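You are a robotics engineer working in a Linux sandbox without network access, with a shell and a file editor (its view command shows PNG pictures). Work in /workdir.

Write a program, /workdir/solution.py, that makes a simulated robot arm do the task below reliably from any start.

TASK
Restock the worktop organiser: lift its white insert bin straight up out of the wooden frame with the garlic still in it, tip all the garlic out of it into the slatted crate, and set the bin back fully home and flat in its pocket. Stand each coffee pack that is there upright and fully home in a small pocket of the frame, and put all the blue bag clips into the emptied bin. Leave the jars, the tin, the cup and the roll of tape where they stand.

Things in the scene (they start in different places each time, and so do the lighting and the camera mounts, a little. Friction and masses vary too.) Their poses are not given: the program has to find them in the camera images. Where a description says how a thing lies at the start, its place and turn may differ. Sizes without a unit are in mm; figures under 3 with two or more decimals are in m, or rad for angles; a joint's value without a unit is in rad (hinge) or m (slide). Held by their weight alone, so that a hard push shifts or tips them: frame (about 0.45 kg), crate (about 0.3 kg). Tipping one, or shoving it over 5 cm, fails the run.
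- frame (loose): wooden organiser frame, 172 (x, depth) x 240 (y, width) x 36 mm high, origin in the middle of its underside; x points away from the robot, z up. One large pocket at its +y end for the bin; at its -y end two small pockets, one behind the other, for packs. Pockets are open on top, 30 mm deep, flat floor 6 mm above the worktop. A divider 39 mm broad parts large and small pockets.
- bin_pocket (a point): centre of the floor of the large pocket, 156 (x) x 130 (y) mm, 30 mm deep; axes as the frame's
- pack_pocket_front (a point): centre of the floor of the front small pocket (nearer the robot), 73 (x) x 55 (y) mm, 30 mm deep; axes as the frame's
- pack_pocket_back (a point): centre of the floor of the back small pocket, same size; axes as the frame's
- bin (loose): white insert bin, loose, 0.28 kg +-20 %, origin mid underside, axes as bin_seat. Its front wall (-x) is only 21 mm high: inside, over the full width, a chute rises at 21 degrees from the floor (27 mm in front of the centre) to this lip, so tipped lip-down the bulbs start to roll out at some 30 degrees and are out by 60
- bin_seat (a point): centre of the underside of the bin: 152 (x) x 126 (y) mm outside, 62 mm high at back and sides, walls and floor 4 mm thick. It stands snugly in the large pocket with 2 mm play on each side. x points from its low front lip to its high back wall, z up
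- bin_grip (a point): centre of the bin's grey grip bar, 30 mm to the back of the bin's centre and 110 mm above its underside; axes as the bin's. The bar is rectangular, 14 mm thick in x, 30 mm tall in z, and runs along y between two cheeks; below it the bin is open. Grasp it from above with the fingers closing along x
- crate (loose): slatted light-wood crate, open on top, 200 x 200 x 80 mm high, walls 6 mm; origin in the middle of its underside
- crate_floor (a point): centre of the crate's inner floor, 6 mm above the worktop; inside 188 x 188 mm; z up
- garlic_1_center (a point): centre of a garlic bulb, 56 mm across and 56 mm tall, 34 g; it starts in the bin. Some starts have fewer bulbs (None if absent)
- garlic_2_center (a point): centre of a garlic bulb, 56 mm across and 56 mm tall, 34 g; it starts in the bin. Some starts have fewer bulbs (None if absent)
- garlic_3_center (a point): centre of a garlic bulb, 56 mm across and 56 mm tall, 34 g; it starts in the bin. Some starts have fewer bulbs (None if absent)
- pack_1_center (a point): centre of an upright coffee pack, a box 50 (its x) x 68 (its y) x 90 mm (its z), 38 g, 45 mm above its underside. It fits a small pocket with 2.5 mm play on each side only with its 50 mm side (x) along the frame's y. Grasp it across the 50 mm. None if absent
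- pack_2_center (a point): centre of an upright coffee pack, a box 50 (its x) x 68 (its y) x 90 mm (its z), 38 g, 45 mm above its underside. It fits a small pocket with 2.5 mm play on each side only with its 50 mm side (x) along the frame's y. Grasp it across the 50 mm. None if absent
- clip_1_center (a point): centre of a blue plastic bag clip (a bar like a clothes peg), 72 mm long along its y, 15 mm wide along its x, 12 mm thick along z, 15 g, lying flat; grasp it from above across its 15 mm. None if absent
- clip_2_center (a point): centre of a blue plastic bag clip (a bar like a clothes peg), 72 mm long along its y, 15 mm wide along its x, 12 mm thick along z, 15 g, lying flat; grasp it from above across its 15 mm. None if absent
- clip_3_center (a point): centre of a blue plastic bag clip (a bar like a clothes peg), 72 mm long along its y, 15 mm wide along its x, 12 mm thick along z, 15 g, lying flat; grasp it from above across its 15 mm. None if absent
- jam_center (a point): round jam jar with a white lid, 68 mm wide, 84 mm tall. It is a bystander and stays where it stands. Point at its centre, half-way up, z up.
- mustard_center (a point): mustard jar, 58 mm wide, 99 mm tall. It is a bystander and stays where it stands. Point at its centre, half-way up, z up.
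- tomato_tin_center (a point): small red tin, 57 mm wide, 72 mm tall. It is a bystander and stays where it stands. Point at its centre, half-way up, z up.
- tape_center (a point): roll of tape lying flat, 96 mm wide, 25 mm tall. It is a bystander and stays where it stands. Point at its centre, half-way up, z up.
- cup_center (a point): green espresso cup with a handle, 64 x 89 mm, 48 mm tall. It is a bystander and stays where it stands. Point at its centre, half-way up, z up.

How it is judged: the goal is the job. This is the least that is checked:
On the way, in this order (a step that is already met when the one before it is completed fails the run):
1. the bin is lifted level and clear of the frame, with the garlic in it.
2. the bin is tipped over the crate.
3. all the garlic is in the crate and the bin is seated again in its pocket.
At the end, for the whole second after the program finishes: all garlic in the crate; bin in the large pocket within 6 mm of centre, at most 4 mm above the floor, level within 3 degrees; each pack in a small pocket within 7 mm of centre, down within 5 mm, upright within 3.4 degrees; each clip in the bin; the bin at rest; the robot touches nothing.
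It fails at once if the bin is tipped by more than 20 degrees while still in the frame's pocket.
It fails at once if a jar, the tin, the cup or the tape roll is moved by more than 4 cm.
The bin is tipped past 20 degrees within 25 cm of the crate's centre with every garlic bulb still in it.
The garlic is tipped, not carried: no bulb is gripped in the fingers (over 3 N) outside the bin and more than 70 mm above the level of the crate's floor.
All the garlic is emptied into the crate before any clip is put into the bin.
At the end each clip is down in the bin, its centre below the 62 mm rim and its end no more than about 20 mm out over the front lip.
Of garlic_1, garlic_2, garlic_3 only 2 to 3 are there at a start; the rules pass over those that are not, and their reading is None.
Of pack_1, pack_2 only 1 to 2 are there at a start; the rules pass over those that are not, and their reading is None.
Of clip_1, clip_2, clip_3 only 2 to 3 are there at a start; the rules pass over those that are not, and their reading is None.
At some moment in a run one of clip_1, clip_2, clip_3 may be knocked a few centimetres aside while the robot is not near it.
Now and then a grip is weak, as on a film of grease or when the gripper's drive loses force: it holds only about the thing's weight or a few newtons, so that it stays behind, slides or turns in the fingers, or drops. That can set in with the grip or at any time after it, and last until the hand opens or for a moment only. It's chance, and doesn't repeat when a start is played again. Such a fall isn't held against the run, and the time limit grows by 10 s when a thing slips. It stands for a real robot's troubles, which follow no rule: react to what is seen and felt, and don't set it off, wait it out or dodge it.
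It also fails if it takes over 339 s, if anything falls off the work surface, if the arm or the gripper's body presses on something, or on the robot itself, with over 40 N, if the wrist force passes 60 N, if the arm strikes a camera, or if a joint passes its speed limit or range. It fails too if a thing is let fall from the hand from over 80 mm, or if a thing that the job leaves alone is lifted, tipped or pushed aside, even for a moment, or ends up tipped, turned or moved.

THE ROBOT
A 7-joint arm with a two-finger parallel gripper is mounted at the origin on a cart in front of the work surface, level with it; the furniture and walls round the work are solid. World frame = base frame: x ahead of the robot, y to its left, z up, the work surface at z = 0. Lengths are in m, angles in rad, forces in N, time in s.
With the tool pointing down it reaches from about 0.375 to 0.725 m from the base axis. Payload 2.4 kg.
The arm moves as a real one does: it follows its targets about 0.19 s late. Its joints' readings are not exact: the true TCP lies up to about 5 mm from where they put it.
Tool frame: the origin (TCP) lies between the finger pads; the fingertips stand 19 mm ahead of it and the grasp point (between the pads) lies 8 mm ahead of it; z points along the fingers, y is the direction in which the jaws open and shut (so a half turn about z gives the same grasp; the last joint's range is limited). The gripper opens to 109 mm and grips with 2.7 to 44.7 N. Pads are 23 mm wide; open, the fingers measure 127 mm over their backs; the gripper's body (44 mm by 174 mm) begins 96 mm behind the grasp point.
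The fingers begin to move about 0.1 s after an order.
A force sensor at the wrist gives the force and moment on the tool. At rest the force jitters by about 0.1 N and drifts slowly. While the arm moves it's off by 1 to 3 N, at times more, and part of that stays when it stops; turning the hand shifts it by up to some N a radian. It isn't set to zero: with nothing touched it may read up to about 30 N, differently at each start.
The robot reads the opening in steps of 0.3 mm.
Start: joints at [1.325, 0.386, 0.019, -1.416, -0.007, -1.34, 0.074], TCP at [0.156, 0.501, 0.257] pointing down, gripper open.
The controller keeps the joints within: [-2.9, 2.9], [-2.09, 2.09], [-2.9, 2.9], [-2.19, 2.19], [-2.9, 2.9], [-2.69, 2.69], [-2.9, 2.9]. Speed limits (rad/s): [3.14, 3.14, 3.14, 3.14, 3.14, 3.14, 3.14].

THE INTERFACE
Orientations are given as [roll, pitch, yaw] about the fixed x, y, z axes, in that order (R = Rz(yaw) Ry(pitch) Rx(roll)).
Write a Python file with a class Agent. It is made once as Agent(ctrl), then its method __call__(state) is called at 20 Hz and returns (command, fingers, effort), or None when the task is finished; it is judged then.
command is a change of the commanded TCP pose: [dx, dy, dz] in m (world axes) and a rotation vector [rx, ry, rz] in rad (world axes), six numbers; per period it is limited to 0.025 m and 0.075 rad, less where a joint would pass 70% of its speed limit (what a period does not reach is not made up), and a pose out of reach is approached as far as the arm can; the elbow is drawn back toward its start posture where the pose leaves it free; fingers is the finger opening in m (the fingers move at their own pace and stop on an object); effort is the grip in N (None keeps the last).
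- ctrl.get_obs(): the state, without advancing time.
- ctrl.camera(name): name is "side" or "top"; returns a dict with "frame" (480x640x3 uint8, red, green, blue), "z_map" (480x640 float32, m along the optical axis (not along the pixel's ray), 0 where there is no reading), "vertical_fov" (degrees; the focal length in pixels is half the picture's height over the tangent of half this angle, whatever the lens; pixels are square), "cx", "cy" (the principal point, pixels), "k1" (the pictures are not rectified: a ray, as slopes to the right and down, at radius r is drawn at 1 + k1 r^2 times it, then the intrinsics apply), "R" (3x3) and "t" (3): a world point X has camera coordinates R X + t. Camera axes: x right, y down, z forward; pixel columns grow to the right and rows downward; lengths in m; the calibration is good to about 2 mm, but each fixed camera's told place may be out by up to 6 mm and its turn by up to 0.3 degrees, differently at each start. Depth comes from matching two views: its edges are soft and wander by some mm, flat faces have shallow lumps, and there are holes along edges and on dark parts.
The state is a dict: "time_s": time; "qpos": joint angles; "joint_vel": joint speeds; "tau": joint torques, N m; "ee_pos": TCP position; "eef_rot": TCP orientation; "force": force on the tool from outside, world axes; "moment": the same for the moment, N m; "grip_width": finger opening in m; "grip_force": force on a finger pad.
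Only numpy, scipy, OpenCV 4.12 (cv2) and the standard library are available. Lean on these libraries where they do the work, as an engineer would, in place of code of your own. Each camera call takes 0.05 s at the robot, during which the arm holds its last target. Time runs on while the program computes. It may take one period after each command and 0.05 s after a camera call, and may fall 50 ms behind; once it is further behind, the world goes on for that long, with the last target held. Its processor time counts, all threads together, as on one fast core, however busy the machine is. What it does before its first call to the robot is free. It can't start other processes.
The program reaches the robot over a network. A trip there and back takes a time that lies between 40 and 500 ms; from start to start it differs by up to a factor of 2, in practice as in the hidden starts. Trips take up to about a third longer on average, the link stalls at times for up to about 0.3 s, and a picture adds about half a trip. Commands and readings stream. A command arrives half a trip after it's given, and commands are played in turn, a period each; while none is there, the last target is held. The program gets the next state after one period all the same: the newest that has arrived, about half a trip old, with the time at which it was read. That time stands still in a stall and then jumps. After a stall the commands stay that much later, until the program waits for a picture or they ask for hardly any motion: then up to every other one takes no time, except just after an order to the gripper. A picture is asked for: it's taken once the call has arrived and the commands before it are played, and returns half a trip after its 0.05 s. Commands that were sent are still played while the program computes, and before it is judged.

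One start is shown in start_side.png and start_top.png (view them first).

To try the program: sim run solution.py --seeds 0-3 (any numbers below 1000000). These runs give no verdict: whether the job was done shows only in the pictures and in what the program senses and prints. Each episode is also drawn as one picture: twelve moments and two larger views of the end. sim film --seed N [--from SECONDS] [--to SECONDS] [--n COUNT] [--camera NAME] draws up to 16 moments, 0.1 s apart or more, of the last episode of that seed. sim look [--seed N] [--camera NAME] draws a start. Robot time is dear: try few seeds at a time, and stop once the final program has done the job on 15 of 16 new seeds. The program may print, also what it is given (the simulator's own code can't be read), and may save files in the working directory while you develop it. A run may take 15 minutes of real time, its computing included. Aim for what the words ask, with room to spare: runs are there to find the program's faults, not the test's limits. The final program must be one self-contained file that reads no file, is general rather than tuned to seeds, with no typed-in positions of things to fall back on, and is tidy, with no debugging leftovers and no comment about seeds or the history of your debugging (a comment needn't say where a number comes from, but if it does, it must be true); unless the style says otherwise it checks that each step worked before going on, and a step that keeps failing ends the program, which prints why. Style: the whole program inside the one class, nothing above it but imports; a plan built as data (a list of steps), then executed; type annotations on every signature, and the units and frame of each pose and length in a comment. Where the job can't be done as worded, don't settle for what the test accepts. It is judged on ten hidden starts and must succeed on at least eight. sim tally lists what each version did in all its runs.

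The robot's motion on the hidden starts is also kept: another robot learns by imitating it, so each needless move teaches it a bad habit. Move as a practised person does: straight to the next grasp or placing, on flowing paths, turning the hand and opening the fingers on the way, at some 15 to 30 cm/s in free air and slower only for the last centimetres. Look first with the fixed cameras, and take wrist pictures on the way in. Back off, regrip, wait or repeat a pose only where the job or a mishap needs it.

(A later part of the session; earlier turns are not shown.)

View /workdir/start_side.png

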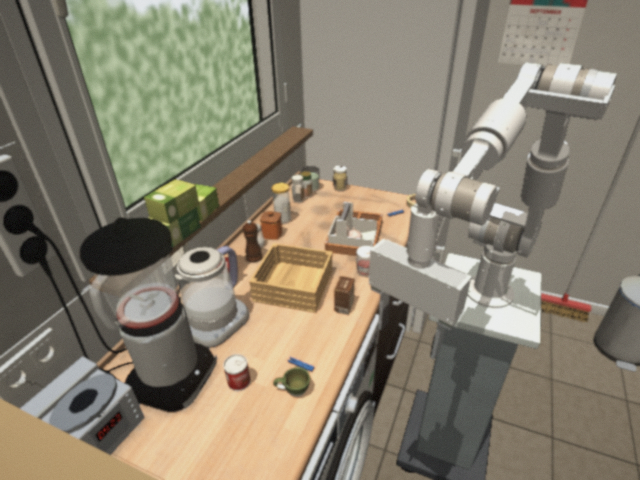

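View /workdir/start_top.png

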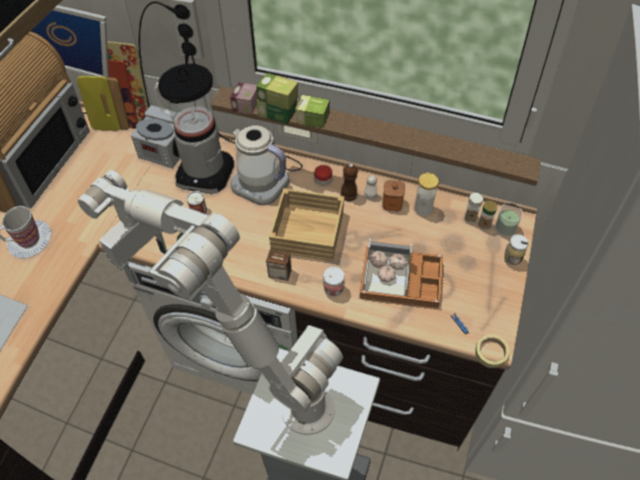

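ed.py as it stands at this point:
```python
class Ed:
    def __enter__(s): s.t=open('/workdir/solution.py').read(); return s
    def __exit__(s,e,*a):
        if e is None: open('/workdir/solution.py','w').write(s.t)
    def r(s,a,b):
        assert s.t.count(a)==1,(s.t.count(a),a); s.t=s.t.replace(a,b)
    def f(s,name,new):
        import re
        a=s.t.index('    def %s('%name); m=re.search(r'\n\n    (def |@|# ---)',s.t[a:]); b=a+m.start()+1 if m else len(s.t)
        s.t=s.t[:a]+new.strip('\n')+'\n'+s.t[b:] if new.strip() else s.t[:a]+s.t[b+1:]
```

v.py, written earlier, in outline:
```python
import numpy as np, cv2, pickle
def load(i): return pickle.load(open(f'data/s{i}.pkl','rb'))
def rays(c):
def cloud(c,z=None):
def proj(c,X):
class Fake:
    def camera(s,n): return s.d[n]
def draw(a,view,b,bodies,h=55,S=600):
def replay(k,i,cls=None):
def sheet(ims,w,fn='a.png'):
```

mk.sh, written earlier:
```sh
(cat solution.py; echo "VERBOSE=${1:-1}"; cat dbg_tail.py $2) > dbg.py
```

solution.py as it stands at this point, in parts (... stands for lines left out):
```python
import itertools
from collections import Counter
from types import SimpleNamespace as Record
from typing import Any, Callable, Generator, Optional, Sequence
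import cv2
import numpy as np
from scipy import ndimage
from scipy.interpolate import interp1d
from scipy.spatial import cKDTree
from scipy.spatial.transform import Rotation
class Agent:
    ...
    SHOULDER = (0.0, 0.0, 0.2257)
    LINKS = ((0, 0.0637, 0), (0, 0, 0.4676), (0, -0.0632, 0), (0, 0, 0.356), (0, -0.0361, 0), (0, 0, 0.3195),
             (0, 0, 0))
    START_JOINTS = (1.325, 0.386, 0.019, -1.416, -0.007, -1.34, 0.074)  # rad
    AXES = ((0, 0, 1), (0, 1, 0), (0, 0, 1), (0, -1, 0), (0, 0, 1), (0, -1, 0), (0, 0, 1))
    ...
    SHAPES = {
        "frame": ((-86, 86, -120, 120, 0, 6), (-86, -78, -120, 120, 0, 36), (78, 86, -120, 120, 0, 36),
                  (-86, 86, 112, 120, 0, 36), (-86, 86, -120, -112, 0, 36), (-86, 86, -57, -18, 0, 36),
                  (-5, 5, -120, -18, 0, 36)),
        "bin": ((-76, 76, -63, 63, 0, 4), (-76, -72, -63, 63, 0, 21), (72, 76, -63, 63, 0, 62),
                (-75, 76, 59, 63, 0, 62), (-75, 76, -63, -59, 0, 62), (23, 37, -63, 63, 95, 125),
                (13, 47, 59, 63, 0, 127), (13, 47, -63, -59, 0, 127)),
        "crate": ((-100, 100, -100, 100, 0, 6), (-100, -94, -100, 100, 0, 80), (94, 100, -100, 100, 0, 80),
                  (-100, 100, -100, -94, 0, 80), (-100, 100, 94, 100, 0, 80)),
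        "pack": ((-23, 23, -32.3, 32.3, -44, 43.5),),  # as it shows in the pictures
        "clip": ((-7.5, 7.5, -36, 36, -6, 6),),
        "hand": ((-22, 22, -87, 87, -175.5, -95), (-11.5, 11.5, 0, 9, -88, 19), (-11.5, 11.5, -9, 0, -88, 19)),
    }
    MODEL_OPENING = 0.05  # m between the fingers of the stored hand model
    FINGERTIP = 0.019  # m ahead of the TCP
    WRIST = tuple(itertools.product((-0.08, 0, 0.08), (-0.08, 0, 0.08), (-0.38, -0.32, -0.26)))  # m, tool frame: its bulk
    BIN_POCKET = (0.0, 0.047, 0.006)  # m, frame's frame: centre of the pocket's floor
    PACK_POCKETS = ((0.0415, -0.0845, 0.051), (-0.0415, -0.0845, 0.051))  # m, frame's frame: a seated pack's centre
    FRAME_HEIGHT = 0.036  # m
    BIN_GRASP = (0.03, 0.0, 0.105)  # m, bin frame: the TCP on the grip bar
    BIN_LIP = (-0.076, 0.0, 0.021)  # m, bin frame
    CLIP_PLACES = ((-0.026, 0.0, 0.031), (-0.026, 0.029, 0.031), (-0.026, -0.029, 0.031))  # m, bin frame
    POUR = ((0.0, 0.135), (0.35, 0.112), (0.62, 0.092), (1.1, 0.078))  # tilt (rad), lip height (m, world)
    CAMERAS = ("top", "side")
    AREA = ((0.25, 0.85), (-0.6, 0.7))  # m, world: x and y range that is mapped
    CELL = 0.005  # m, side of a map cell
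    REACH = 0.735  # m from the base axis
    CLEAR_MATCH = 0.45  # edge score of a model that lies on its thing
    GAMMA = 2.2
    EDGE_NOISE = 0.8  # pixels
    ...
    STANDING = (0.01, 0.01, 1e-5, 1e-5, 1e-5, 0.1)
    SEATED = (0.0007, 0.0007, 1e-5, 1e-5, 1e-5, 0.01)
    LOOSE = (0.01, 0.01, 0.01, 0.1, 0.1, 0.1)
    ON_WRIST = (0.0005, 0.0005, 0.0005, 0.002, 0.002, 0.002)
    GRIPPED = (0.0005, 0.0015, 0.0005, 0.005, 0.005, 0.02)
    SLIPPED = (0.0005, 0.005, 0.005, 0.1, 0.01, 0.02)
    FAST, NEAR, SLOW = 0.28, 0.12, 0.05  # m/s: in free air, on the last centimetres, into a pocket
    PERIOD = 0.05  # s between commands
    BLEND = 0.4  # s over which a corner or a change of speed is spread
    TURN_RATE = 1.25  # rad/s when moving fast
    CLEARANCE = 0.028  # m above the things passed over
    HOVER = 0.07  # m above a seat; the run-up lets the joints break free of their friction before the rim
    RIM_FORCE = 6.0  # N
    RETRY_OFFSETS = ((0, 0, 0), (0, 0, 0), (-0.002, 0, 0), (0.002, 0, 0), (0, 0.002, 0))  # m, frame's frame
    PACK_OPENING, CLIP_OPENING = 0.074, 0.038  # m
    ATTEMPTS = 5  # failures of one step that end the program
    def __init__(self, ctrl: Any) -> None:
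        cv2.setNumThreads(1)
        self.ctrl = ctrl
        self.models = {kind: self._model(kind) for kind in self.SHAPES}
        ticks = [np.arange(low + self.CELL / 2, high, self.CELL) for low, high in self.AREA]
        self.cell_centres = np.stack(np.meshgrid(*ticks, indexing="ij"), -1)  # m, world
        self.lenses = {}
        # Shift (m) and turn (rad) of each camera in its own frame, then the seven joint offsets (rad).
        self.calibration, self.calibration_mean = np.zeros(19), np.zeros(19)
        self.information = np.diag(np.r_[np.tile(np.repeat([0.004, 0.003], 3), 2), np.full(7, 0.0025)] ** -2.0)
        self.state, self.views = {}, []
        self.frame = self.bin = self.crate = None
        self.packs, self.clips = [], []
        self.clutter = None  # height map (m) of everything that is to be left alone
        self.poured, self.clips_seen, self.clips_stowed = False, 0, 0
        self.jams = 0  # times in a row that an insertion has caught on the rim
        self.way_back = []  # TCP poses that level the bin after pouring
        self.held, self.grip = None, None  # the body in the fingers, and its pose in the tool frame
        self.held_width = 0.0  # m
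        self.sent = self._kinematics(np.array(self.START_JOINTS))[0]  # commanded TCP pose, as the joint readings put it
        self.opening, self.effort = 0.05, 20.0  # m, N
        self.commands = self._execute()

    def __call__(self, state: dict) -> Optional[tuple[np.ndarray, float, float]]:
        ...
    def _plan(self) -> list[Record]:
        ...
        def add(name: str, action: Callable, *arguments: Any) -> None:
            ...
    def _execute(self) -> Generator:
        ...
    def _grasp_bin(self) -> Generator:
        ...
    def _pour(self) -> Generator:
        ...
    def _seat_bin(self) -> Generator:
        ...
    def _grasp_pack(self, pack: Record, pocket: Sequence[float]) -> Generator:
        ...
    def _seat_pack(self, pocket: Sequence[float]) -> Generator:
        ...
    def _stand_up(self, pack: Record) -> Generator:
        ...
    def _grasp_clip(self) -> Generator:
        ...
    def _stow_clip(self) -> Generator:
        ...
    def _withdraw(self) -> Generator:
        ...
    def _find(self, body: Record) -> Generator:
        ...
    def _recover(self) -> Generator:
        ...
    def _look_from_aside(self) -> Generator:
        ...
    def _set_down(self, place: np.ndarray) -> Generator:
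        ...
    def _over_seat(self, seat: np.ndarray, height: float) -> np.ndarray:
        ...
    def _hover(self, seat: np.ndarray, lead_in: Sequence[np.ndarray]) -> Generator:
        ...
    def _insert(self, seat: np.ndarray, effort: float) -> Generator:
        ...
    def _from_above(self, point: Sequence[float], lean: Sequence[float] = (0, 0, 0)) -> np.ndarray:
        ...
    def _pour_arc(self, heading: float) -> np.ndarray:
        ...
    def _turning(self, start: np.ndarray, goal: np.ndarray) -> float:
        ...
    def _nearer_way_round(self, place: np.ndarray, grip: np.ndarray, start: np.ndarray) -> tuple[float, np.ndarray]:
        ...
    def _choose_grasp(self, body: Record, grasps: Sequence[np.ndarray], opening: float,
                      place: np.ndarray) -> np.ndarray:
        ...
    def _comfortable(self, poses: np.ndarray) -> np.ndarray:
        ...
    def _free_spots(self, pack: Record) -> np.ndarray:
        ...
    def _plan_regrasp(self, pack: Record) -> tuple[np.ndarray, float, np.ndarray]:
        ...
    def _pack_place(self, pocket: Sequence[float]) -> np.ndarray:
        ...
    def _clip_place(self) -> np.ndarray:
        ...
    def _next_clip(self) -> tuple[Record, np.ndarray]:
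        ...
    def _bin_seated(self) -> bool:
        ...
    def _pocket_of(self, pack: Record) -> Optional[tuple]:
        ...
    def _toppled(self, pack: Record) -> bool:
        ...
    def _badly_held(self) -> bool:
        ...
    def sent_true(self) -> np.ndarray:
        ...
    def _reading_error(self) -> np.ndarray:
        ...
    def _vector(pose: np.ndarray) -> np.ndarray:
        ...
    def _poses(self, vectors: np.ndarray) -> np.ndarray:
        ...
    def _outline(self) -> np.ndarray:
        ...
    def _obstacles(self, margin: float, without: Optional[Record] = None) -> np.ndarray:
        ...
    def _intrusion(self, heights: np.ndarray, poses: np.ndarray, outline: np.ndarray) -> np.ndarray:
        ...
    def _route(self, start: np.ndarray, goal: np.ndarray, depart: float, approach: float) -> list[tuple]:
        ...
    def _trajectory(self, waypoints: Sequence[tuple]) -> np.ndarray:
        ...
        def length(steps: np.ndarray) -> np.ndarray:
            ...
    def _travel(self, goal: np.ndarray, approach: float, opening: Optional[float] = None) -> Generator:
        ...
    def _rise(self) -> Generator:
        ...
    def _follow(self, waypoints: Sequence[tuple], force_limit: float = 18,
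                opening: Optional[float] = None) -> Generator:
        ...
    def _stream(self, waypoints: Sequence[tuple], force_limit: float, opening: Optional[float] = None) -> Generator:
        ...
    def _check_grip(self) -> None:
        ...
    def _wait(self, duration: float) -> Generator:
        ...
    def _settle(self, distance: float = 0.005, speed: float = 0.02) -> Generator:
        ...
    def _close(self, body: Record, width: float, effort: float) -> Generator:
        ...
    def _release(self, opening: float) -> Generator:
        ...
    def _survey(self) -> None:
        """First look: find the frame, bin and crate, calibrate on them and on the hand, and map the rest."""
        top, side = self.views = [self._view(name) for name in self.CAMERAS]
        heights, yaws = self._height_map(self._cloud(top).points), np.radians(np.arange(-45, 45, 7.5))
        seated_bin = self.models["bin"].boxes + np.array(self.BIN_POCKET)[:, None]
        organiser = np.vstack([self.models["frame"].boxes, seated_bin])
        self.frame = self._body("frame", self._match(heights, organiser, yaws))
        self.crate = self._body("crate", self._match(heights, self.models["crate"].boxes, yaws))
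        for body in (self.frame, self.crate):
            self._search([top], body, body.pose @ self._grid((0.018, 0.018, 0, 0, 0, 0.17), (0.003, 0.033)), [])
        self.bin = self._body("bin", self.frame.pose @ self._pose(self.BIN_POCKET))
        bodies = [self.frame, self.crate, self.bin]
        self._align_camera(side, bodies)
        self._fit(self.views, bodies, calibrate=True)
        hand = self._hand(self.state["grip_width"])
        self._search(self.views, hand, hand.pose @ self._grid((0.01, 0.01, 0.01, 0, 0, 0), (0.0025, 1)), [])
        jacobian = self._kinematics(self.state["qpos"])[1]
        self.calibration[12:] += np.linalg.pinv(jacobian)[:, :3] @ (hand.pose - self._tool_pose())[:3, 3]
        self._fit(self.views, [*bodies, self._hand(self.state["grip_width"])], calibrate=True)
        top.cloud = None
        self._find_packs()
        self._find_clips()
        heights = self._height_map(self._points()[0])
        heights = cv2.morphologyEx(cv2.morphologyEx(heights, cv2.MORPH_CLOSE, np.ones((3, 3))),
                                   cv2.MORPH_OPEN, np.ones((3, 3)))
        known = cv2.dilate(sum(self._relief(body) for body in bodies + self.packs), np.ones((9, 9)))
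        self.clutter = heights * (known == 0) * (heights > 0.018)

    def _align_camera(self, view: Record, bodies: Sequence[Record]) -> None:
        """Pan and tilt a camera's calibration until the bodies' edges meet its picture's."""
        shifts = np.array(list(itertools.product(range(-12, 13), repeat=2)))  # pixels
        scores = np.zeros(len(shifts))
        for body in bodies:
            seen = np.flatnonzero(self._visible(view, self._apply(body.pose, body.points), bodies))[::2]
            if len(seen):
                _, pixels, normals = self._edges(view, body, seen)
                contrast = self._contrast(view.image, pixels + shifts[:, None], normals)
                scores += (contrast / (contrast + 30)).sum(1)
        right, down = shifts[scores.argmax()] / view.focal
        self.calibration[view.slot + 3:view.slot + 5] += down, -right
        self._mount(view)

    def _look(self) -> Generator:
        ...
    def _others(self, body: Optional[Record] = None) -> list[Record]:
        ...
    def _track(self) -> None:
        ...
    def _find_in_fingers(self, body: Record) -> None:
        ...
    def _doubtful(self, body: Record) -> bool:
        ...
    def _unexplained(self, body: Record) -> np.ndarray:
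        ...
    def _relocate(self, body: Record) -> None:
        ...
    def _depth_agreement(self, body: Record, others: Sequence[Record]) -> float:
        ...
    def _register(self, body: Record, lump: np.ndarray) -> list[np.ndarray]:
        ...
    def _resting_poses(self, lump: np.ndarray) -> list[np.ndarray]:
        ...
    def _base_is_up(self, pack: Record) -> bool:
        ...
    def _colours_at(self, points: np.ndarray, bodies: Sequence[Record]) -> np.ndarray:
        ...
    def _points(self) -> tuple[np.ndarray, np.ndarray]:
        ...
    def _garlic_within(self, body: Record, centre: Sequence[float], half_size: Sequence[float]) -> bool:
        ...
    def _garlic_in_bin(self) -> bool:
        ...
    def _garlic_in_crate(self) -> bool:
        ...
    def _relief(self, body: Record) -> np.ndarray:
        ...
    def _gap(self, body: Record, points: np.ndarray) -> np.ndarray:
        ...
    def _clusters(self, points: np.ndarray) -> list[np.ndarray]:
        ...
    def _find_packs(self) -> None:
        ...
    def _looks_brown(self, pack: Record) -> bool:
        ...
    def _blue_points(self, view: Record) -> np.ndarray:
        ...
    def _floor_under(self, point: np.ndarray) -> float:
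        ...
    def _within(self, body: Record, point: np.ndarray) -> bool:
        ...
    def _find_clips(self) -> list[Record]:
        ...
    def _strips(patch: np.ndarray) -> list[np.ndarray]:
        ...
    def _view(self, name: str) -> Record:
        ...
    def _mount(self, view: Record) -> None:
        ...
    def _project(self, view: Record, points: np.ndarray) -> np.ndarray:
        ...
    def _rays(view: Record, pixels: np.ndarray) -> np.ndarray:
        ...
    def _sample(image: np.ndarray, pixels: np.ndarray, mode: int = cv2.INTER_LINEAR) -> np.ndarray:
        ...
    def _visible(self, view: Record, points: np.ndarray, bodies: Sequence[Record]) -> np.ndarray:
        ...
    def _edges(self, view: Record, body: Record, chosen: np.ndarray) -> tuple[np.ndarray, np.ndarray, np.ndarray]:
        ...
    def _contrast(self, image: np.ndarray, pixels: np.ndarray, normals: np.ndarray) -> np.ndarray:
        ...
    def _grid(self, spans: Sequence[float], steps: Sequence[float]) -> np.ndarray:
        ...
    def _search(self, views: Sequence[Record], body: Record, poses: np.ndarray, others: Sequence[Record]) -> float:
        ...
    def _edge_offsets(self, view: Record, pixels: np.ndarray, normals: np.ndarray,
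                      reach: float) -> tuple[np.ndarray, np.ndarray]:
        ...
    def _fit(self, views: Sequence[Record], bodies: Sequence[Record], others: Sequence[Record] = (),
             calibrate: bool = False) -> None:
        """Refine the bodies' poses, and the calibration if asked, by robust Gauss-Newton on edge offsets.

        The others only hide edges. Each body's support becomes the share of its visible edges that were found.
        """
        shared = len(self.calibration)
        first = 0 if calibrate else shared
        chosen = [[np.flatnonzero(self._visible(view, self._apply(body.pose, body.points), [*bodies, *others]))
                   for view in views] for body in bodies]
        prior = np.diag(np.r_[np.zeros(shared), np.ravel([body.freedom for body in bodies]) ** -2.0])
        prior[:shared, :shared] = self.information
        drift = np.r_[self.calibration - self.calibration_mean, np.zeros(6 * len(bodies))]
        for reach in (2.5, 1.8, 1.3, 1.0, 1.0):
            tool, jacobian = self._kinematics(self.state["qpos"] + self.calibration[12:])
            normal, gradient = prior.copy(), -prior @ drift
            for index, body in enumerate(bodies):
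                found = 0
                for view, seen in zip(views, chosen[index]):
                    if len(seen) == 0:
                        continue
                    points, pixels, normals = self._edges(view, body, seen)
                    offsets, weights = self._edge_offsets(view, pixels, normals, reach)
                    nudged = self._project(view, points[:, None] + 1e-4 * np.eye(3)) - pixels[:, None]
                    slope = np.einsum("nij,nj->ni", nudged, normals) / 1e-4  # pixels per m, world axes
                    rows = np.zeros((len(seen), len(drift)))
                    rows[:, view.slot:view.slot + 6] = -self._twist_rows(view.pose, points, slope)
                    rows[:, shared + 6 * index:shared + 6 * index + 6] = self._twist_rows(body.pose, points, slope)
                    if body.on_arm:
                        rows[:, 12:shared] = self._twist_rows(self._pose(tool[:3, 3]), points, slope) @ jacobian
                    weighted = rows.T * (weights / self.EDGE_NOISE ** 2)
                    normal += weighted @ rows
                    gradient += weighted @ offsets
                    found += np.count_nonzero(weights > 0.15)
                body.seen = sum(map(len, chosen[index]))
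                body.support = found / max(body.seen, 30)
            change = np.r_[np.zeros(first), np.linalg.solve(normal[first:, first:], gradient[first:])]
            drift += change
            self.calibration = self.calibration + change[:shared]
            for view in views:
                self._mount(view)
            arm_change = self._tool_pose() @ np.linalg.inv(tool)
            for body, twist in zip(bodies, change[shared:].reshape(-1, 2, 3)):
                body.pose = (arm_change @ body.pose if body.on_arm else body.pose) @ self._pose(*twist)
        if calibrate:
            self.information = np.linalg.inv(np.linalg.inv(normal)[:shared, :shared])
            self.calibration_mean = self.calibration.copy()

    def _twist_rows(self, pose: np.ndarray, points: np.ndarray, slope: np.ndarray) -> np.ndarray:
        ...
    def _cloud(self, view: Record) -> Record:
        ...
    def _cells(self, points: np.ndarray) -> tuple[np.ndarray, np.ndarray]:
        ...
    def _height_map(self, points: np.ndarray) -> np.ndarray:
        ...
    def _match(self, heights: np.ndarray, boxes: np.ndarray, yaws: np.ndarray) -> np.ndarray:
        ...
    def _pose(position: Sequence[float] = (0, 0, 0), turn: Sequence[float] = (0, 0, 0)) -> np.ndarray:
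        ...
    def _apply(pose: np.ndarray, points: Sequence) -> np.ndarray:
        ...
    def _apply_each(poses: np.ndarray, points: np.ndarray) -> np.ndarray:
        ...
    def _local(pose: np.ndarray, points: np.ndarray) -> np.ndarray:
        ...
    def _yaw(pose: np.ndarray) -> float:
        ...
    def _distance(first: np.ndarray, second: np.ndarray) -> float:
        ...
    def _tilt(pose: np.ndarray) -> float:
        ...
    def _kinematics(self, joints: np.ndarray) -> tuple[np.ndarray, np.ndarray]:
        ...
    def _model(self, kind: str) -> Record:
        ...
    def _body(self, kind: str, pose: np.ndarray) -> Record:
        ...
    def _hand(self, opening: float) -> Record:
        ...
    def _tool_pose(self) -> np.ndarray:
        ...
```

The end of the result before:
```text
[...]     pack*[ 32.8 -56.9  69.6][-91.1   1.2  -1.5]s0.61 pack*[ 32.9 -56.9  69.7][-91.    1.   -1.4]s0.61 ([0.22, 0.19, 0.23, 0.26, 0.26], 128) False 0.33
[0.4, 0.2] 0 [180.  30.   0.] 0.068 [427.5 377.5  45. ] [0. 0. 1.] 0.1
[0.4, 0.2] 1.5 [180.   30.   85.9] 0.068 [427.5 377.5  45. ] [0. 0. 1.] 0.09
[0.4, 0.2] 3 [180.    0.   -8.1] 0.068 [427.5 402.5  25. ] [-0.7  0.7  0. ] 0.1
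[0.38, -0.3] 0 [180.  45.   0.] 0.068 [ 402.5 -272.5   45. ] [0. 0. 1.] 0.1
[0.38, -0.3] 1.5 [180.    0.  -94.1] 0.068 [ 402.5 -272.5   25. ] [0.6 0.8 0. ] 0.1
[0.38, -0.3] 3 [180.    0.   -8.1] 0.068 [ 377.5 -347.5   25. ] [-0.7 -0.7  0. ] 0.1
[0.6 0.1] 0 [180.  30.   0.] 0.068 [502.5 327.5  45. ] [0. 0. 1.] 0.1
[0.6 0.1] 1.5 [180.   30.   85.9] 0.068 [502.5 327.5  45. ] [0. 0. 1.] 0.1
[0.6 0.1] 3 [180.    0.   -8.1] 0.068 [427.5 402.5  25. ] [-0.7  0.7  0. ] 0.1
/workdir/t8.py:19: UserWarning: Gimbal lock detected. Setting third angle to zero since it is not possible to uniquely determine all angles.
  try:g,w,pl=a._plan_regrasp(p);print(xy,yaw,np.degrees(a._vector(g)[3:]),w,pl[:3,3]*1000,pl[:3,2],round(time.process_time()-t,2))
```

```bash
cd /workdir; python3 - <<'E'
from ed import Ed
with Ed() as e:
    e.r("if body is not self.held and (body.lost or self._doubtful(body)):","if self.held is None and (body.lost or self._doubtful(body)):")
    e.r('''        roll, pitch, yaw = Rotation.from_matrix(pose[:3, :3]).as_euler("xyz")
        bearing = np.arctan2(pose[1, 3], pose[0, 3])
''','''        roll, pitch = np.arctan2(pose[2, 1], pose[2, 2]), -np.arcsin(np.clip(pose[2, 0], -1, 1))
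        yaw, bearing = np.arctan2(pose[1, 0], pose[0, 0]), np.arctan2(pose[1, 3], pose[0, 3])
''')
    e.r('''        results = []
        for body.pose, freedom, spans in guesses:''','''        results, finalists = [], []
        if not body.lost:  # it takes clear evidence to overrule where the thing was left
            finalists.append((1.3 * self._plausibility(body, others), -1, body.pose, body.freedom))
        for body.pose, freedom, spans in guesses:''')
    e.r('''        finalists = []
        for _, _,''','''        for _, _,''')
    e.r('''            score = self._search(self.views, body, body.pose[None], others) * self._depth_agreement(body, others)
            finalists.append((score * (1.08 if body.freedom == self.SEATED else 1), len(finalists), body.pose,
                              body.freedom))
        score, _, pose, body.freedom = max(finalists)
        body.pose, body.lost = pose, score < 0.25
''','''            score = self._plausibility(body, others) * (1.08 if body.freedom == self.SEATED else 1)
            finalists.append((score, len(finalists), body.pose, body.freedom))
        score, _, pose, body.freedom = max(finalists)
        body.lost = score < 0.25
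        body.pose = last_known if body.lost else pose
''')
    e.r("        lump, others = self._unexplained(body), self._others(body)","        lump, others, last_known = self._unexplained(body), self._others(body), body.pose")
    e.r('''    def _depth_agreement(''','''    def _plausibility(self, body: Record, others: Sequence[Record]) -> float:
        """How well edges and depth together bear out a body's pose, 0..1."""
        return self._search(self.views, body, body.pose[None], others) * self._depth_agreement(body, others)

    def _depth_agreement(''')
    e.r("    WRIST = tuple(itertools.product((-0.08, 0, 0.08), (-0.08, 0, 0.08), (-0.38, -0.32, -0.26)))  # m, tool frame: its bulk","    # Points (m, tool frame) that span the bulk of the wrist.\n    WRIST = tuple(itertools.product((-0.08, 0, 0.08), (-0.08, 0, 0.08), (-0.38, -0.32, -0.26)))")
E
sh mk.sh && sim run dbg.py --seeds 0-1,4-5
```

```text
unused {'note'}
seed 0: ran (26.47 s, 0.59 s of it while the program computed)
  peaks (forces smoothed over 0.04 s; joint_speed as a share of its limit): {'wrist_N': 6.93, 'joint_speed': 0.42}
  printed:
    survey 0.30 frame[560.4 198.2  -0. ][ -0.    0.  -11.1]s0.71 crate[ 584.4 -143.    -0. ][0.  0.  5.2]s0.76 pack[ 503.  -306.8   45. ][-0.   0.  84.3]s0.86 2 clips
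     close 4.1 bin*[-0.3 45.7  6. ][0.  0.  0.1]s0.77 w 13.8 g 40.0 [0.2 0.2 2.2] tilt 0.00
     look 8.9 frame[557.6 197.9  -0. ][ -0.    0.  -10.7]s0.65 bin[ 588.9 -212.3  134.6][  0.7 -62.8 -87.2]s0.79 pack[ 503.4 -307.3   45. ][-0.   0.  84.6]s0.80 clips 2 err [-1.5 -1.8 -1.2] dgrip [ 0.9 -0.3 -0.2] [49.6 52.6]
     look 13.1 frame[558.1 198.3  -0. ][ -0.   -0.  -10.6]s0.74 bin*[-1.  45.5 75.9][-0.1 -0.1  0.5]s0.72 pack[ 503.8 -306.8   45. ][-0.  0. 85.]s0.87 clips 2 err [-0.4 -1.6 -0.8] dgrip [-0.2 -0.2 -0.1] [45.8 48.5]
      insert bin True track [0.1 0.1] w 13.8 F [1.3 1.1 1.1]
     close 19.2 pack[ 503.8 -306.8   45. ][-0.  0. 85.]s0.87 w 49.5 g 20.0 [0.1 0.3 3.1] tilt 0.00
     look 22.6 frame[558.7 198.6  -0. ][ -0.   -0.  -10.7]s0.72 bin*[ 0. 47.  6.][0. 0. 0.]s0.73 pack*[-40.1 -86.1 121.5][-0.1 -0.  91.3]s0.69 clips 2 err [-0.2 -1.6 -0.6] dgrip [ 1.1  0.7 -0.3] [38.5 40.8]
      insert pack True track [ 0.1 -0. ] w 49.5 F [1.1 1.  1.4]
    Traceback (most recent call last):
      File "/workdir/dbg.py", line 1286, in __call__
        try: r=super().__call__(st)
               ~~~~~~~~~~~~~~~~^^^^
      File "/workdir/dbg.py", line 109, in __call__
        return next(self.commands, None)
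      File "/workdir/dbg.py", line 160, in _execute
        yield from step.action(*step.arguments)
      File "/workdir/dbg.py", line 237, in _grasp_clip
        clip, grasp = self._next_clip()
                      ~~~~~~~~~~~~~~~^^
      File "/workdir/dbg.py", line 428, in _next_clip
        return clip, self._choose_grasp(clip, grasps, self._clip_place())
                     ~~~~~~~~~~~~~~~~~~^^^^^^^^^^^^^^^^^^^^^^^^^^^^^^^^^^
    TypeError: Agent._choose_grasp() missing 1 required positional argument: 'place'
    
    log 60273
seed 1: ran (19.33 s, 0.93 s of it while the program computed)
  peaks (forces smoothed over 0.04 s; joint_speed as a share of its limit): {'wrist_N': 26.9, 'joint_speed': 0.45}
  printed:
    survey 0.29 frame[514.2 -94.4   0. ][ 0.   0.  10.3]s0.71 crate[547.4 197.9  -0. ][-0.   0.  -2.2]s0.52 pack[392.  425.6  45. ][  0.    0.  111.9]s0.62 2 clips
     close 4.6 bin*[ 1.2 46.6  6. ][-0.  -0.   0.1]s0.77 w 13.8 g 40.0 [ 0.1 -0.7  7.4] tilt 0.00
     look 8.6 frame[507.8 -95.3   0. ][ 0.   0.  10.5]s0.73 bin[555.5 131.1 136.4][ -0.6 -62.4 -76.7]s0.78 pack[397.6 417.8  45. ][  0.   0. 112.]s0.59 clips 2 err [ 0.6 -0.4 -0.4] dgrip [-7.5 -0.6 -2.7] [45.3 49.6]
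     look 12.0 frame[507.9 -96.8   0. ][ 0.   0.  11.5]s0.57 bin*[-1.4 50.3 74.8][ 0.1  0.1 -1. ]s0.69 pack[402.8 414.6  45. ][  0.    0.  101.4]s0.75 clips 2 err [-0.8 -1.4 -1.1] dgrip [2.3 0.  0.2] [45.3 48.1]
      insert bin False track [0.2 0. ] w 13.8 F [ 2.3  0.9 10.1]
    13.3 s: 'seat the bin' failed: the bin caught on the pocket's rim
     look 14.8 frame[507.3 -97.1   0. ][ 0.   0.  12.2]s0.58 bin*[ 0.7 49.  98.2][ 0.2 -0.1 -1. ]s0.70 pack[402.9 414.4  45. ][  0.   -0.  101.4]s0.74 clips 2 err [-1.2 -1.3 -0.9] dgrip [ 1.5 -0.1 -0.8] [45.1 47.8]
     look 16.2 frame[508.5 -97.2   0. ][-0.   0.  11.3]s0.61 bin*[-1.4 48.4 76.7][ 0.5 -0.1  1.2]s0.72 pack[402.8 414.4  45. ][  0.   -0.  101.4]s0.76 clips 2 err [-1.4 -1.1 -0.8] dgrip [ 0.9  0.4 -0.4] [46.5 49.3]
      insert bin False track [ 0.1 -0.3] w 13.8 F [2.5 3.9 9.7]
    17.9 s: 'seat the bin' failed: the bin caught on the pocket's rim
    Giving up: 'seat the bin' failed 2 times.
    log 52522
seed 4: ran (34.76 s, 0.83 s of it while the program computed)
  peaks (forces smoothed over 0.04 s; joint_speed as a share of its limit): {'wrist_N': 7.54, 'joint_speed': 0.51}
  printed:
    survey 0.34 frame[615.1 183.1   0. ][ 0.   0.  -9.6]s0.79 crate[ 551.3 -149.7   -0. ][ 0.  -0.  -7.4]s0.78 pack[ 441.  -408.4   45. ][ 0.   0.  94.5]s0.77 pack[447.4 257.   45. ][-0.   0.  29.1]s0.73 3 clips
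     close 4.3 bin*[-0.2 46.4  6. ][-0. -0. -0.]s0.80 w 13.8 g 40.0 [-0.2 -0.3  1.1] tilt 0.00
     look 9.2 frame[611.7 181.4   0. ][ 0.   0.  -9.6]s0.74 bin[ 553.9 -219.4  136.7][  0.1 -63.  -88. ]s0.80 pack[ 444.4 -410.9   45. ][ 0.   0.  94.5]s0.83 pack[448.8 256.4  45. ][-0.   0.  31.6]s0.77 clips 3 err [-3.6 -2.2 -0.1] dgrip [ 1.6 -0.1 -0.6] [54.8 58.1]
     look 13.2 frame[612.3 182.4   0. ][-0.   0.  -9.5]s0.80 bin*[ 0.5 45.7 75.7][ 0.1 -0.2  0.3]s0.80 pack[ 444.9 -410.4   45. ][ 0.   0.  94.7]s0.81 pack[450.  257.3  45. ][-0.   0.  31.2]s0.73 clips 3 err [-1.5 -2.1 -0.9] dgrip [ 0.3 -0.1  0.3] [51.  54.1]
      insert bin True track [0.1 0.1] w 13.8 F [1.  1.6 1.5]
     close 19.7 pack[ 444.9 -410.4   45. ][ 0.   0.  94.7]s0.81 w 49.7 g 19.9 [-0.9  0.6  6.1] tilt 0.01
     look 23.4 frame[612.7 182.4   0. ][-0.   0.  -9.6]s0.79 bin*[-0. 47.  6.][0. 0. 0.]s0.72 pack*[ 45.6 -85.1 120.5][-0.8  0.2 90.5]s0.70 pack[450.2 258.5  45. ][-0.   0.  30.8]s0.81 clips 3 err [-1.8 -2.4 -0.9] dgrip [3.8 0.2 0.8] [41.9 44.8]
      insert pack True track [-0.   0.2] w 49.7 F [0.9 1.3 1. ]
     close 28.5 pack[450.2 258.5  45. ][-0.   0.  30.8]s0.81 w 49.7 g 19.9 [ 0.1 -0.2  3.9] tilt 0.00
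     look 31.1 frame[612.8 182.8   0. ][-0.   0.  -9.5]s0.82 bin*[-0. 47.  6.][0. 0. 0.]s0.76 pack*[ 41.5 -84.5  51. ][ 0.  0. 90.]s0.83 pack*[-40.2 -85.5 121.6][-0.2 -0.  92. ]s0.66 clips 3 err [-1.5 -2.4 -0.6] dgrip [ 1.   0.7 -0.2] [41.  43.5]
      insert pack True track [ 0.1 -0. ] w 49.7 F [0.9 0.7 0.9]
      weak 32.9333 pack 2.921338677406311
    Traceback (most recent call last):
      File "/workdir/dbg.py", line 1286, in __call__
        try: r=super().__call__(st)
               ~~~~~~~~~~~~~~~~^^^^
      File "/workdir/dbg.py", line 109, in __call__
        return next(self.commands, None)
      File "/workdir/dbg.py", line 160, in _execute
        yield from step.action(*step.arguments)
      File "/workdir/dbg.py", line 237, in _grasp_clip
        clip, grasp = self._next_clip()
                      ~~~~~~~~~~~~~~~^^
      File "/workdir/dbg.py", line 428, in _next_clip
        return clip, self._choose_grasp(clip, grasps, self._clip_place())
                     ~~~~~~~~~~~~~~~~~~^^^^^^^^^^^^^^^^^^^^^^^^^^^^^^^^^^
    TypeError: Agent._choose_grasp() missing 1 required positional argument: 'place'
    
    log 62270
seed 5: ran (23.74 s, 0.57 s of it while the program computed)
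  peaks (forces smoothed over 0.04 s; joint_speed as a share of its limit): {'wrist_N': 8.04, 'joint_speed': 0.49}
  printed:
    survey 0.32 frame[ 499.2 -128.6    0. ][-0.   0.  -4.9]s0.80 crate[536.5 186.6   0. ][  0.    0.  -10.3]s0.64 pack[ 421.3 -380.6   45. ][ -0.    0.  164.9]s0.84 3 clips
     close 4.9 bin*[-0.4 48.1  6. ][-0.   0.  -0.1]s0.80 w 13.8 g 40.0 [ 0.5 -0.6  2.7] tilt 0.00
     look 8.8 frame[ 499.1 -128.2    0. ][-0. -0. -5.]s0.81 bin[559.2 123.  135.1][ -0.1 -63.2 -68.8]s0.76 pack[ 421.4 -381.1   45. ][ -0.    0.  164.6]s0.88 clips 3 err [-0.4 -2.2  0.1] dgrip [-1.3 -0.4 -0.4] [54.  57.2]
     look 12.1 frame[ 499.2 -127.7    0. ][-0.  -0.  -4.9]s0.81 bin*[ 1.1 47.3 77.3][ 0.1 -0.1 -0.2]s0.77 pack[ 421.6 -380.    45. ][ -0.    0.  164.9]s0.85 clips 3 err [-0.5 -0.9  0.9] dgrip [ 0.5 -0.1 -0.1] [56.1 59.5]
      insert bin True track [ 0.2 -0. ] w 13.8 F [1.1 0.8 1.2]
     close 17.5 pack[ 421.6 -380.    45. ][ -0.    0.  164.9]s0.85 w 49.7 g 19.8 [-0.8  0.2  2.3] tilt 0.00
     look 20.1 frame[ 499.1 -127.5    0. ][-0.  -0.  -4.9]s0.74 bin*[-0. 47.  6.][0. 0. 0.]s0.73 pack*[-43.1 -84.  121.8][-0.1 -0.1 88.7]s0.77 clips 3 err [-0.9 -0.3  1.1] dgrip [-1.5 -0.3 -0.5] [47.7 50.5]
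      insert pack True track [ 0.3 -0.1] w 49.7 F [1.4 1.2 1.3]
    Traceback (most recent call last):
      File "/workdir/dbg.py", line 1286, in __call__
        try: r=super().__call__(st)
               ~~~~~~~~~~~~~~~~^^^^
      File "/workdir/dbg.py", line 109, in __call__
        return next(self.commands, None)
      File "/workdir/dbg.py", line 160, in _execute
        yield from step.action(*step.arguments)
      File "/workdir/dbg.py", line 237, in _grasp_clip
        clip, grasp = self._next_clip()
                      ~~~~~~~~~~~~~~~^^
      File "/workdir/dbg.py", line 428, in _next_clip
        return clip, self._choose_grasp(clip, grasps, self._clip_place())
                     ~~~~~~~~~~~~~~~~~~^^^^^^^^^^^^^^^^^^^^^^^^^^^^^^^^^^
    TypeError: Agent._choose_grasp() missing 1 required positional argument: 'place'
    
    log 57909
seed 0 drawn, picture: /workdir/pics/film_23_0.png
seed 1 drawn, picture: /workdir/pics/film_23_1.png
seed 4 drawn, picture: /workdir/pics/film_23_4.png
seed 5 drawn, picture: /workdir/pics/film_23_5.png
4 run
```

```bash
cd /workdir; sed -i 's/self._choose_grasp(clip, grasps, self._clip_place())/self._choose_grasp(clip, grasps, self.CLIP_OPENING, self._clip_place())/' solution.py
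cat >> lint.py <<'E'
F={f.name:f for f in c.body if isinstance(f,ast.FunctionDef)}
for n in ast.walk(c):
    if isinstance(n,ast.Call) and isinstance(n.func,ast.Attribute) and n.func.attr in F and not any(isinstance(a,ast.Starred) for a in n.args):
        g=F[n.func.attr].args;names=[a.arg for a in g.args if a.arg!='self'];got=names[:len(n.args)]+[k.arg for k in n.keywords]
        assert len(n.args)<=len(names) and set(got)<=set(names) and set(names[:len(names)-len(g.defaults)])<=set(got),(n.lineno,n.func.attr)
E
sh mk.sh; python3 - <<'E'
from v import *
from solution import Agent
d=load(1);f=Fake();f.d={n:d[n][0] for n in('top','side')};a=Agent(f);a.state=d['st'];a._survey();B=a._others();print(a.calibration*1000,[b.support for b in B])
sheet([draw(a,v,b,B,h,500) for v in a.views for b,h in((B[0],50),(B[1],55),(B[3],30),(B[-1],75))],4)
for i in range(4):
    a=replay(52522,i);list(a._look());print(a.calibration*1000)
E
```

View /workdir/a.png

```text
unused {'note'}
[ 3.12  0.42  0.52  0.42  0.45  1.89  5.68 -1.09  5.43 -2.11 -3.84  4.72 -0.07  0.1  -0.05  2.01 -0.57  0.92  0.41] [np.float64(0.7145454545454546), np.float64(0.5202797202797202), np.float64(0.7673076923076924), np.float64(0.6175115207373272), 0.0]
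[ 3.39  0.11  1.73  1.47  1.09  0.57  5.65 -1.12  5.6  -1.38 -5.81  4.06 -1.57  0.41 -0.33  0.96  1.31  1.25  0.86]
[ 3.73  0.51  2.17  1.85  1.71 -0.74  6.48 -0.05  7.27  0.06 -6.72  4.23 -2.09  0.92 -1.34 -1.63  1.18  0.7   0.81]
[ 4.39 -0.17  1.79  1.42  1.57 -1.06  6.92 -0.24  7.37  0.05 -6.97  4.4  -2.42  0.12 -1.   -2.25  1.55  0.26  0.58]
[ 4.38 -0.2   1.77  1.33  1.59 -1.21  7.1  -0.25  7.15  0.05 -7.02  4.26 -2.51 -0.16 -0.87 -2.39  2.23 -0.03  0.29]
```

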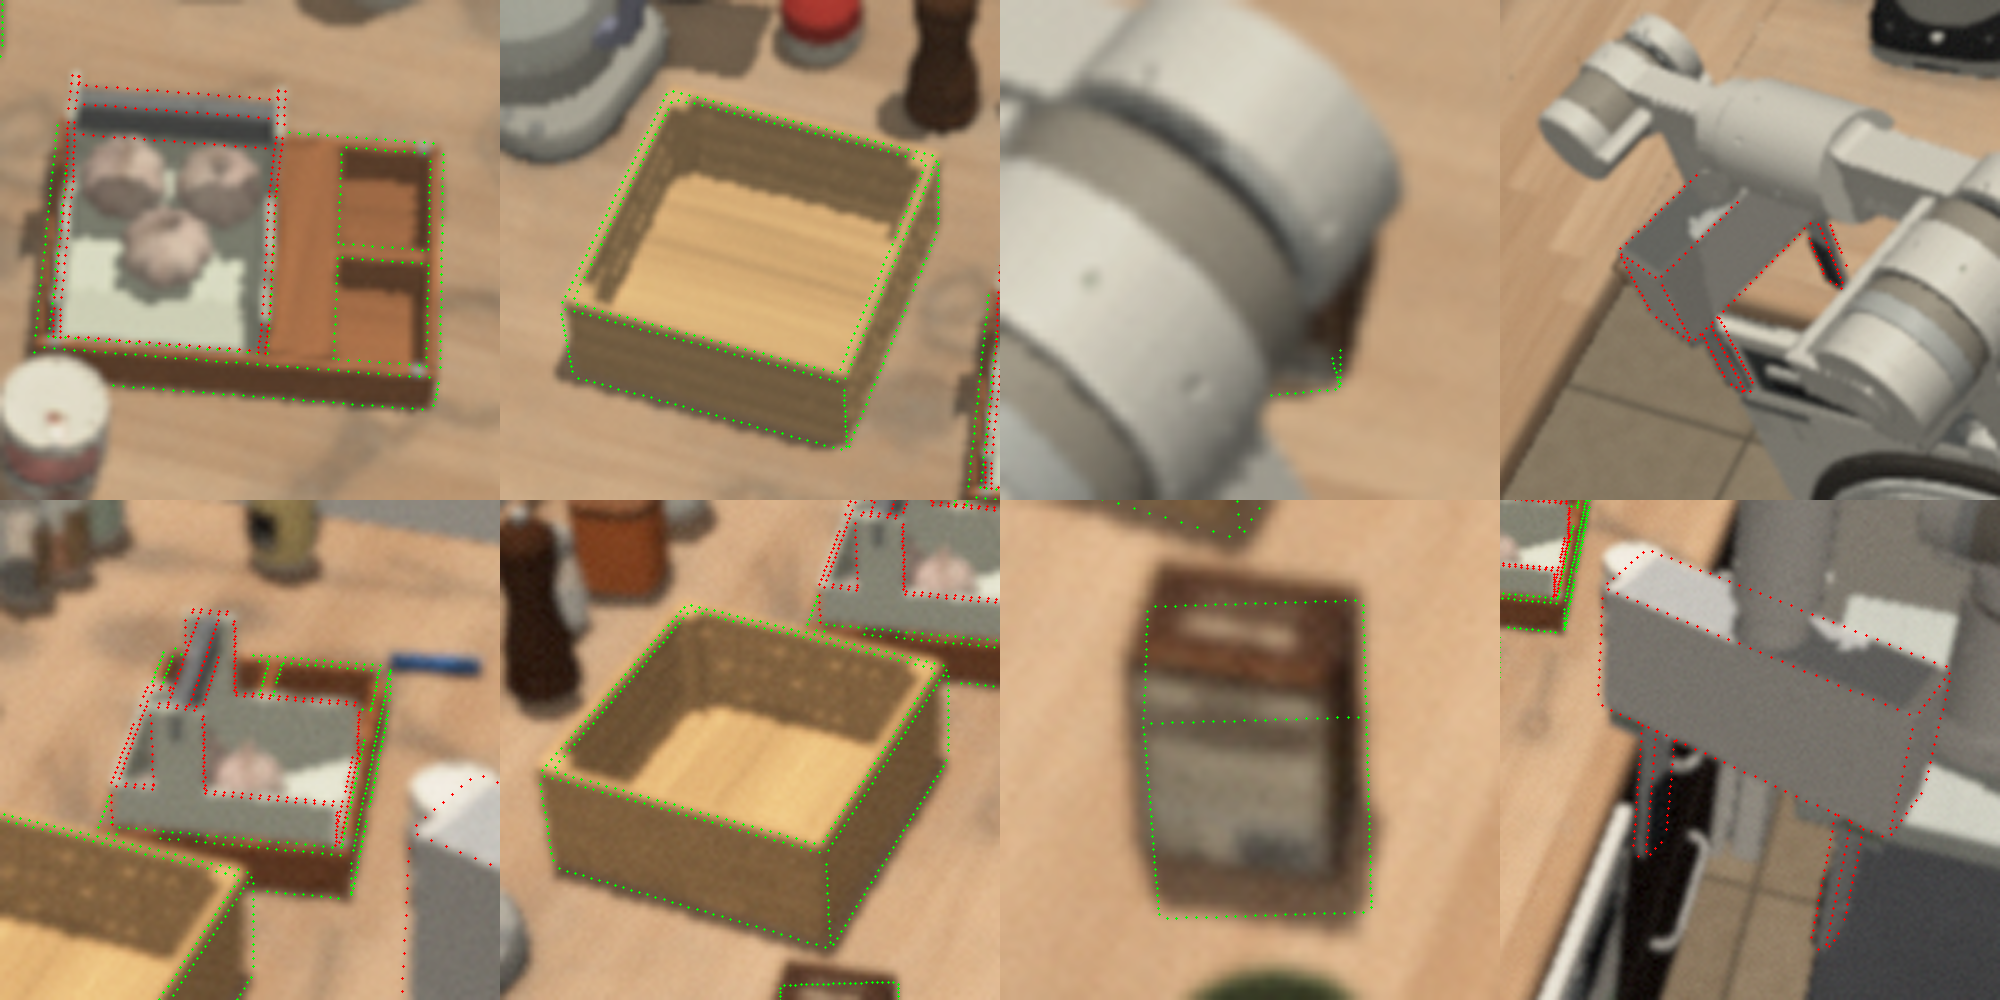

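```bash
cd /workdir; python3 - <<'E'
from ed import Ed
with Ed() as e:
    e.r('''        heights, yaws = self._height_map(''','''        hand = self._hand(self.state["grip_width"])
        for view in self.views:
            self._align_camera(view, [hand], 0.0)
        heights, yaws = self._height_map(''')
    a=e.t.index("        self._align_camera(side, bodies)");b=e.t.index("        top.cloud = None")
    e.t=e.t[:a]+'''        self._fit([top], bodies)
        self._align_camera(side, bodies, self._local(side.pose, hand.pose[:3, 3])[2])
        self._fit(self.views, [*bodies, hand], calibrate=True)
'''+e.t[b:]
    e.r('''bodies: Sequence[Record]) -> None:
        """Pan and tilt a camera's calibration until the bodies' edges meet its picture's."""''','''bodies: Sequence[Record], pivot: float) -> None:
        """Swing a camera's calibration about a pivot depth (m) until the bodies' edges meet its picture's."""''')
    e.r('''        right, down = shifts[scores.argmax()] / view.focal
        self.calibration[view.slot + 3:view.slot + 5] += down, -right
''','''        depth = np.mean([self._local(view.pose, body.pose[:3, 3])[2] for body in bodies])
        right, down = shifts[scores.argmax()] / view.focal / (1 - pivot / depth)
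        self.calibration[view.slot:view.slot + 5] += right * pivot, down * pivot, 0, down, -right
''')
    e.r("bodies))[::2]\n","bodies))\n")
    e.r("self.information = np.linalg.inv(np.linalg.inv(normal)[:shared, :shared])","self.information = (np.linalg.inv(np.linalg.inv(normal)[:shared, :shared]) + self.least_information) / 2")
    e.r("        self.information = np.diag(np.r_[np.tile(np.repeat([0.004, 0.003], 3), 2), np.full(7, 0.0025)] ** -2.0)","        spread = np.r_[np.tile(np.repeat([0.004, 0.003], 3), 2), np.full(7, 0.0025)]\n        self.information = self.least_information = np.diag(spread ** -2.0)")
    e.r("for reach in (2.5, 1.8, 1.3, 1.0, 1.0)","for reach in (2.5, 2.0, 1.6, 1.3, 1.0, 1.0)")
E
cat > t9.py <<'E'
from v import *
from solution import Agent
for i in range(8):
  for j in range(3):
    d=load(i);f=Fake();f.d={n:d[n][j] for n in('top','side')};a=Agent(f);a.state=d['st'];a._survey();h=a._hand(.1089);a._fit(a.views,[h])
    print(i,a.calibration[:12]*1000,a.frame.pose[:2,3]*1000,np.array([b.support for b in a._others()[:3]+[h]]))
  for p in a.packs:
    o=[]
    for c in [a._cloud(v).points for v in a.views]+[a._points()[0]]:
        l=c[(a._gap(p,c)<.025)&(c[:,2]>.06)&(a._gap(a.crate,c)>.015)]
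        if len(l)<50:o.append(None);continue
        l=l[l[:,2]>np.percentile(l[:,2],90)-.01];o.append((a.cell_centres[a._height_map(l)>0].mean(0)-p.pose[:2,3])*1000)
    print('      pack',p.pose[:2,3]*1000,*o)
E
python3 t9.py
```

```text
0 [-2.37  3.52 -0.37 -1.18 -1.51 -1.99  0.85 -2.11 -1.6   5.47  1.02  0.91] [558.51 198.87] [0.7  0.77 0.78 0.66]
0 [-2.36  3.4  -0.53 -1.23 -1.55 -1.91  0.96 -2.16 -1.37  5.43  0.93  0.78] [558.5  198.92] [0.71 0.76 0.79 0.66]
0 [-2.18  3.54 -0.47 -0.91 -1.57 -2.21  0.84 -2.21 -1.59  5.5   0.66  0.89] [559.08 198.93] [0.71 0.76 0.79 0.66]
      pack [ 501.56 -305.8 ] [-8.31  3.11] [-2.   11.23] [-5.37  4.53]
1 [ 2.21 -0.14  1.85  0.47  2.04  2.16  3.68 -0.11  1.57 -0.63 -2.91  1.61] [515.4  -96.16] [0.71 0.54 0.76 0.65]
1 [ 2.84 -0.06  2.38  1.07  1.45  1.44  3.92 -1.03  1.55 -0.59 -3.24  3.82] [516.98 -95.3 ] [0.74 0.53 0.77 0.65]
1 [ 2.36 -0.31  1.66  0.47  2.16  1.85  3.64  0.15  1.23 -0.21 -3.08  1.81] [515.68 -96.48] [0.7  0.54 0.78 0.64]
      pack [391.77 428.1 ] None [  6.59 -11.96] [  6.59 -11.96]
2 [-0.41  4.31  0.38 -1.52 -0.15 -1.54  4.5  -3.71 -0.84  2.26  3.12 -2.32] [547.36 151.91] [0.81 0.65 0.88 0.77]
2 [-0.62  4.32  0.37 -1.55 -0.03 -1.55  4.49 -3.6  -0.79  2.35  3.2  -2.44] [547.26 151.89] [0.82 0.64 0.88 0.78]
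2 [-0.39  4.5   0.39 -1.5  -0.13 -1.5   4.41 -3.4  -0.68  2.47  3.34 -2.57] [547.19 151.81] [0.82 0.66 0.87 0.76]
      pack [ 391.17 -288.12] [-2.85 -3.35] [-7.98  8.76] [-3.51  0.89]
      pack [ 487.07 -368.81] [-1.98 -2.13] [-4.26 16.31] [-3.29  2.85]
3 [-1.93  0.7   1.63  1.14 -1.39  2.33  2.94  0.78  3.33 -2.08 -1.74 -0.58] [ 564.22 -187.8 ] [0.77 0.71 0.77 0.6 ]
3 [-1.98  0.55  1.78  1.14 -1.28  2.23  2.96  0.89  2.55 -1.94 -1.94 -0.48] [ 564.55 -187.83] [0.78 0.7  0.77 0.61]
3 [-1.94  0.69  1.62  1.05 -1.35  2.5   3.28  1.24  2.83 -1.77 -1.88 -0.32] [ 564.06 -187.9 ] [0.78 0.7  0.78 0.6 ]
      pack [ 380.76 -339.09] [-6.12  1.75] [-0.57 12.36] [-4.71  5.01]
      pack [497.39 323.07] [-4.36 -4.1 ] [-3.57  1.2 ] [-3.21 -0.39]
4 [-1.91 -3.09  2.87  1.79 -1.33 -2.76 -1.29  1.14 -5.7   4.14  4.16  0.03] [616.01 184.9 ] [0.78 0.74 0.81 0.64]
4 [-1.77 -2.77  2.4   2.05 -1.3  -2.93 -1.39  1.31 -5.95  4.34  4.15  0.19] [616.23 184.83] [0.78 0.74 0.79 0.65]
4 [-1.74 -2.84  2.61  1.97 -1.33 -2.94 -1.35  1.18 -5.71  4.18  4.14  0.08] [616.14 184.81] [0.79 0.76 0.79 0.64]
      pack [ 442.55 -406.5 ] [-5.81  1.64] [-3.08  5.97] [-5.96  1.46]
      pack [448.35 258.35] [-5.26 -3.65] [-1.78  6.81] [-3.33  4.2 ]
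5 [-2.3  -0.85 -0.12  2.15 -1.18 -2.78 -1.26  0.53 -2.89  2.17  0.99  0.26] [ 499.21 -126.94] [0.79 0.69 0.79 0.64]
5 [-2.32 -1.13 -0.14  2.05 -1.16 -2.58 -1.22  0.2  -3.39  1.98  0.98  0.1 ] [ 499.25 -126.97] [0.8  0.69 0.8  0.63]
5 [-2.32 -0.62 -0.08  2.23 -1.29 -2.56 -0.91  0.26 -2.52  1.93  0.85  0.73] [ 499.03 -126.78] [0.8  0.69 0.8  0.66]
      pack [ 420.88 -378.69] [-8.96 -2.56] [-5.88  5.36] [-8.02  1.33]
6 [-0.08  0.5   1.2  -0.36 -0.04  3.39  2.88 -0.23  2.51  1.21 -1.3  -3.03] [595.64 137.34] [0.69 0.69 0.79 0.65]
6 [-0.31  0.67  1.14 -0.32  0.11  3.3   2.84  0.18  2.81  1.55 -1.17 -3.23] [595.53 137.27] [0.7  0.7  0.8  0.65]
6 [-0.15  0.53  0.99 -0.31  0.03  3.35  3.05 -0.23  2.74  1.2  -1.45 -2.82] [595.69 137.33] [0.7  0.69 0.79 0.65]
      pack [460.42 369.83] [-5.68 -9.83] [-4.97  4.12] [-4.58 -2.6 ]
      pack [ 511.59 -454.51] [-9.56 -2.44] [-10.56   6.28] [-8.45 -0.87]
7 [ 0.72 -0.68  3.44 -2.3   0.04  1.02  2.49 -0.29 -0.56  2.11 -0.61  2.24] [ 560.72 -185.27] [0.78 0.71 0.77 0.59]
7 [ 0.6  -0.71  3.3  -2.35  0.17  1.15  2.47 -0.3  -0.04  2.04 -0.55  1.59] [ 560.6 -185.5] [0.79 0.7  0.77 0.59]
7 [ 0.93 -0.8   3.76 -2.34 -0.04  1.11  2.26 -0.46 -0.43  2.03 -0.49  1.78] [ 560.74 -185.21] [0.78 0.72 0.77 0.6 ]
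      pack [ 365.05 -282.18] [ 1.57 -4.78] [-7.74  8.55] [-1.63 -0.32]
      pack [358.78 340.4 ] [-6.01 -7.18] [-3.61  0.47] [-4.77 -0.19]
```

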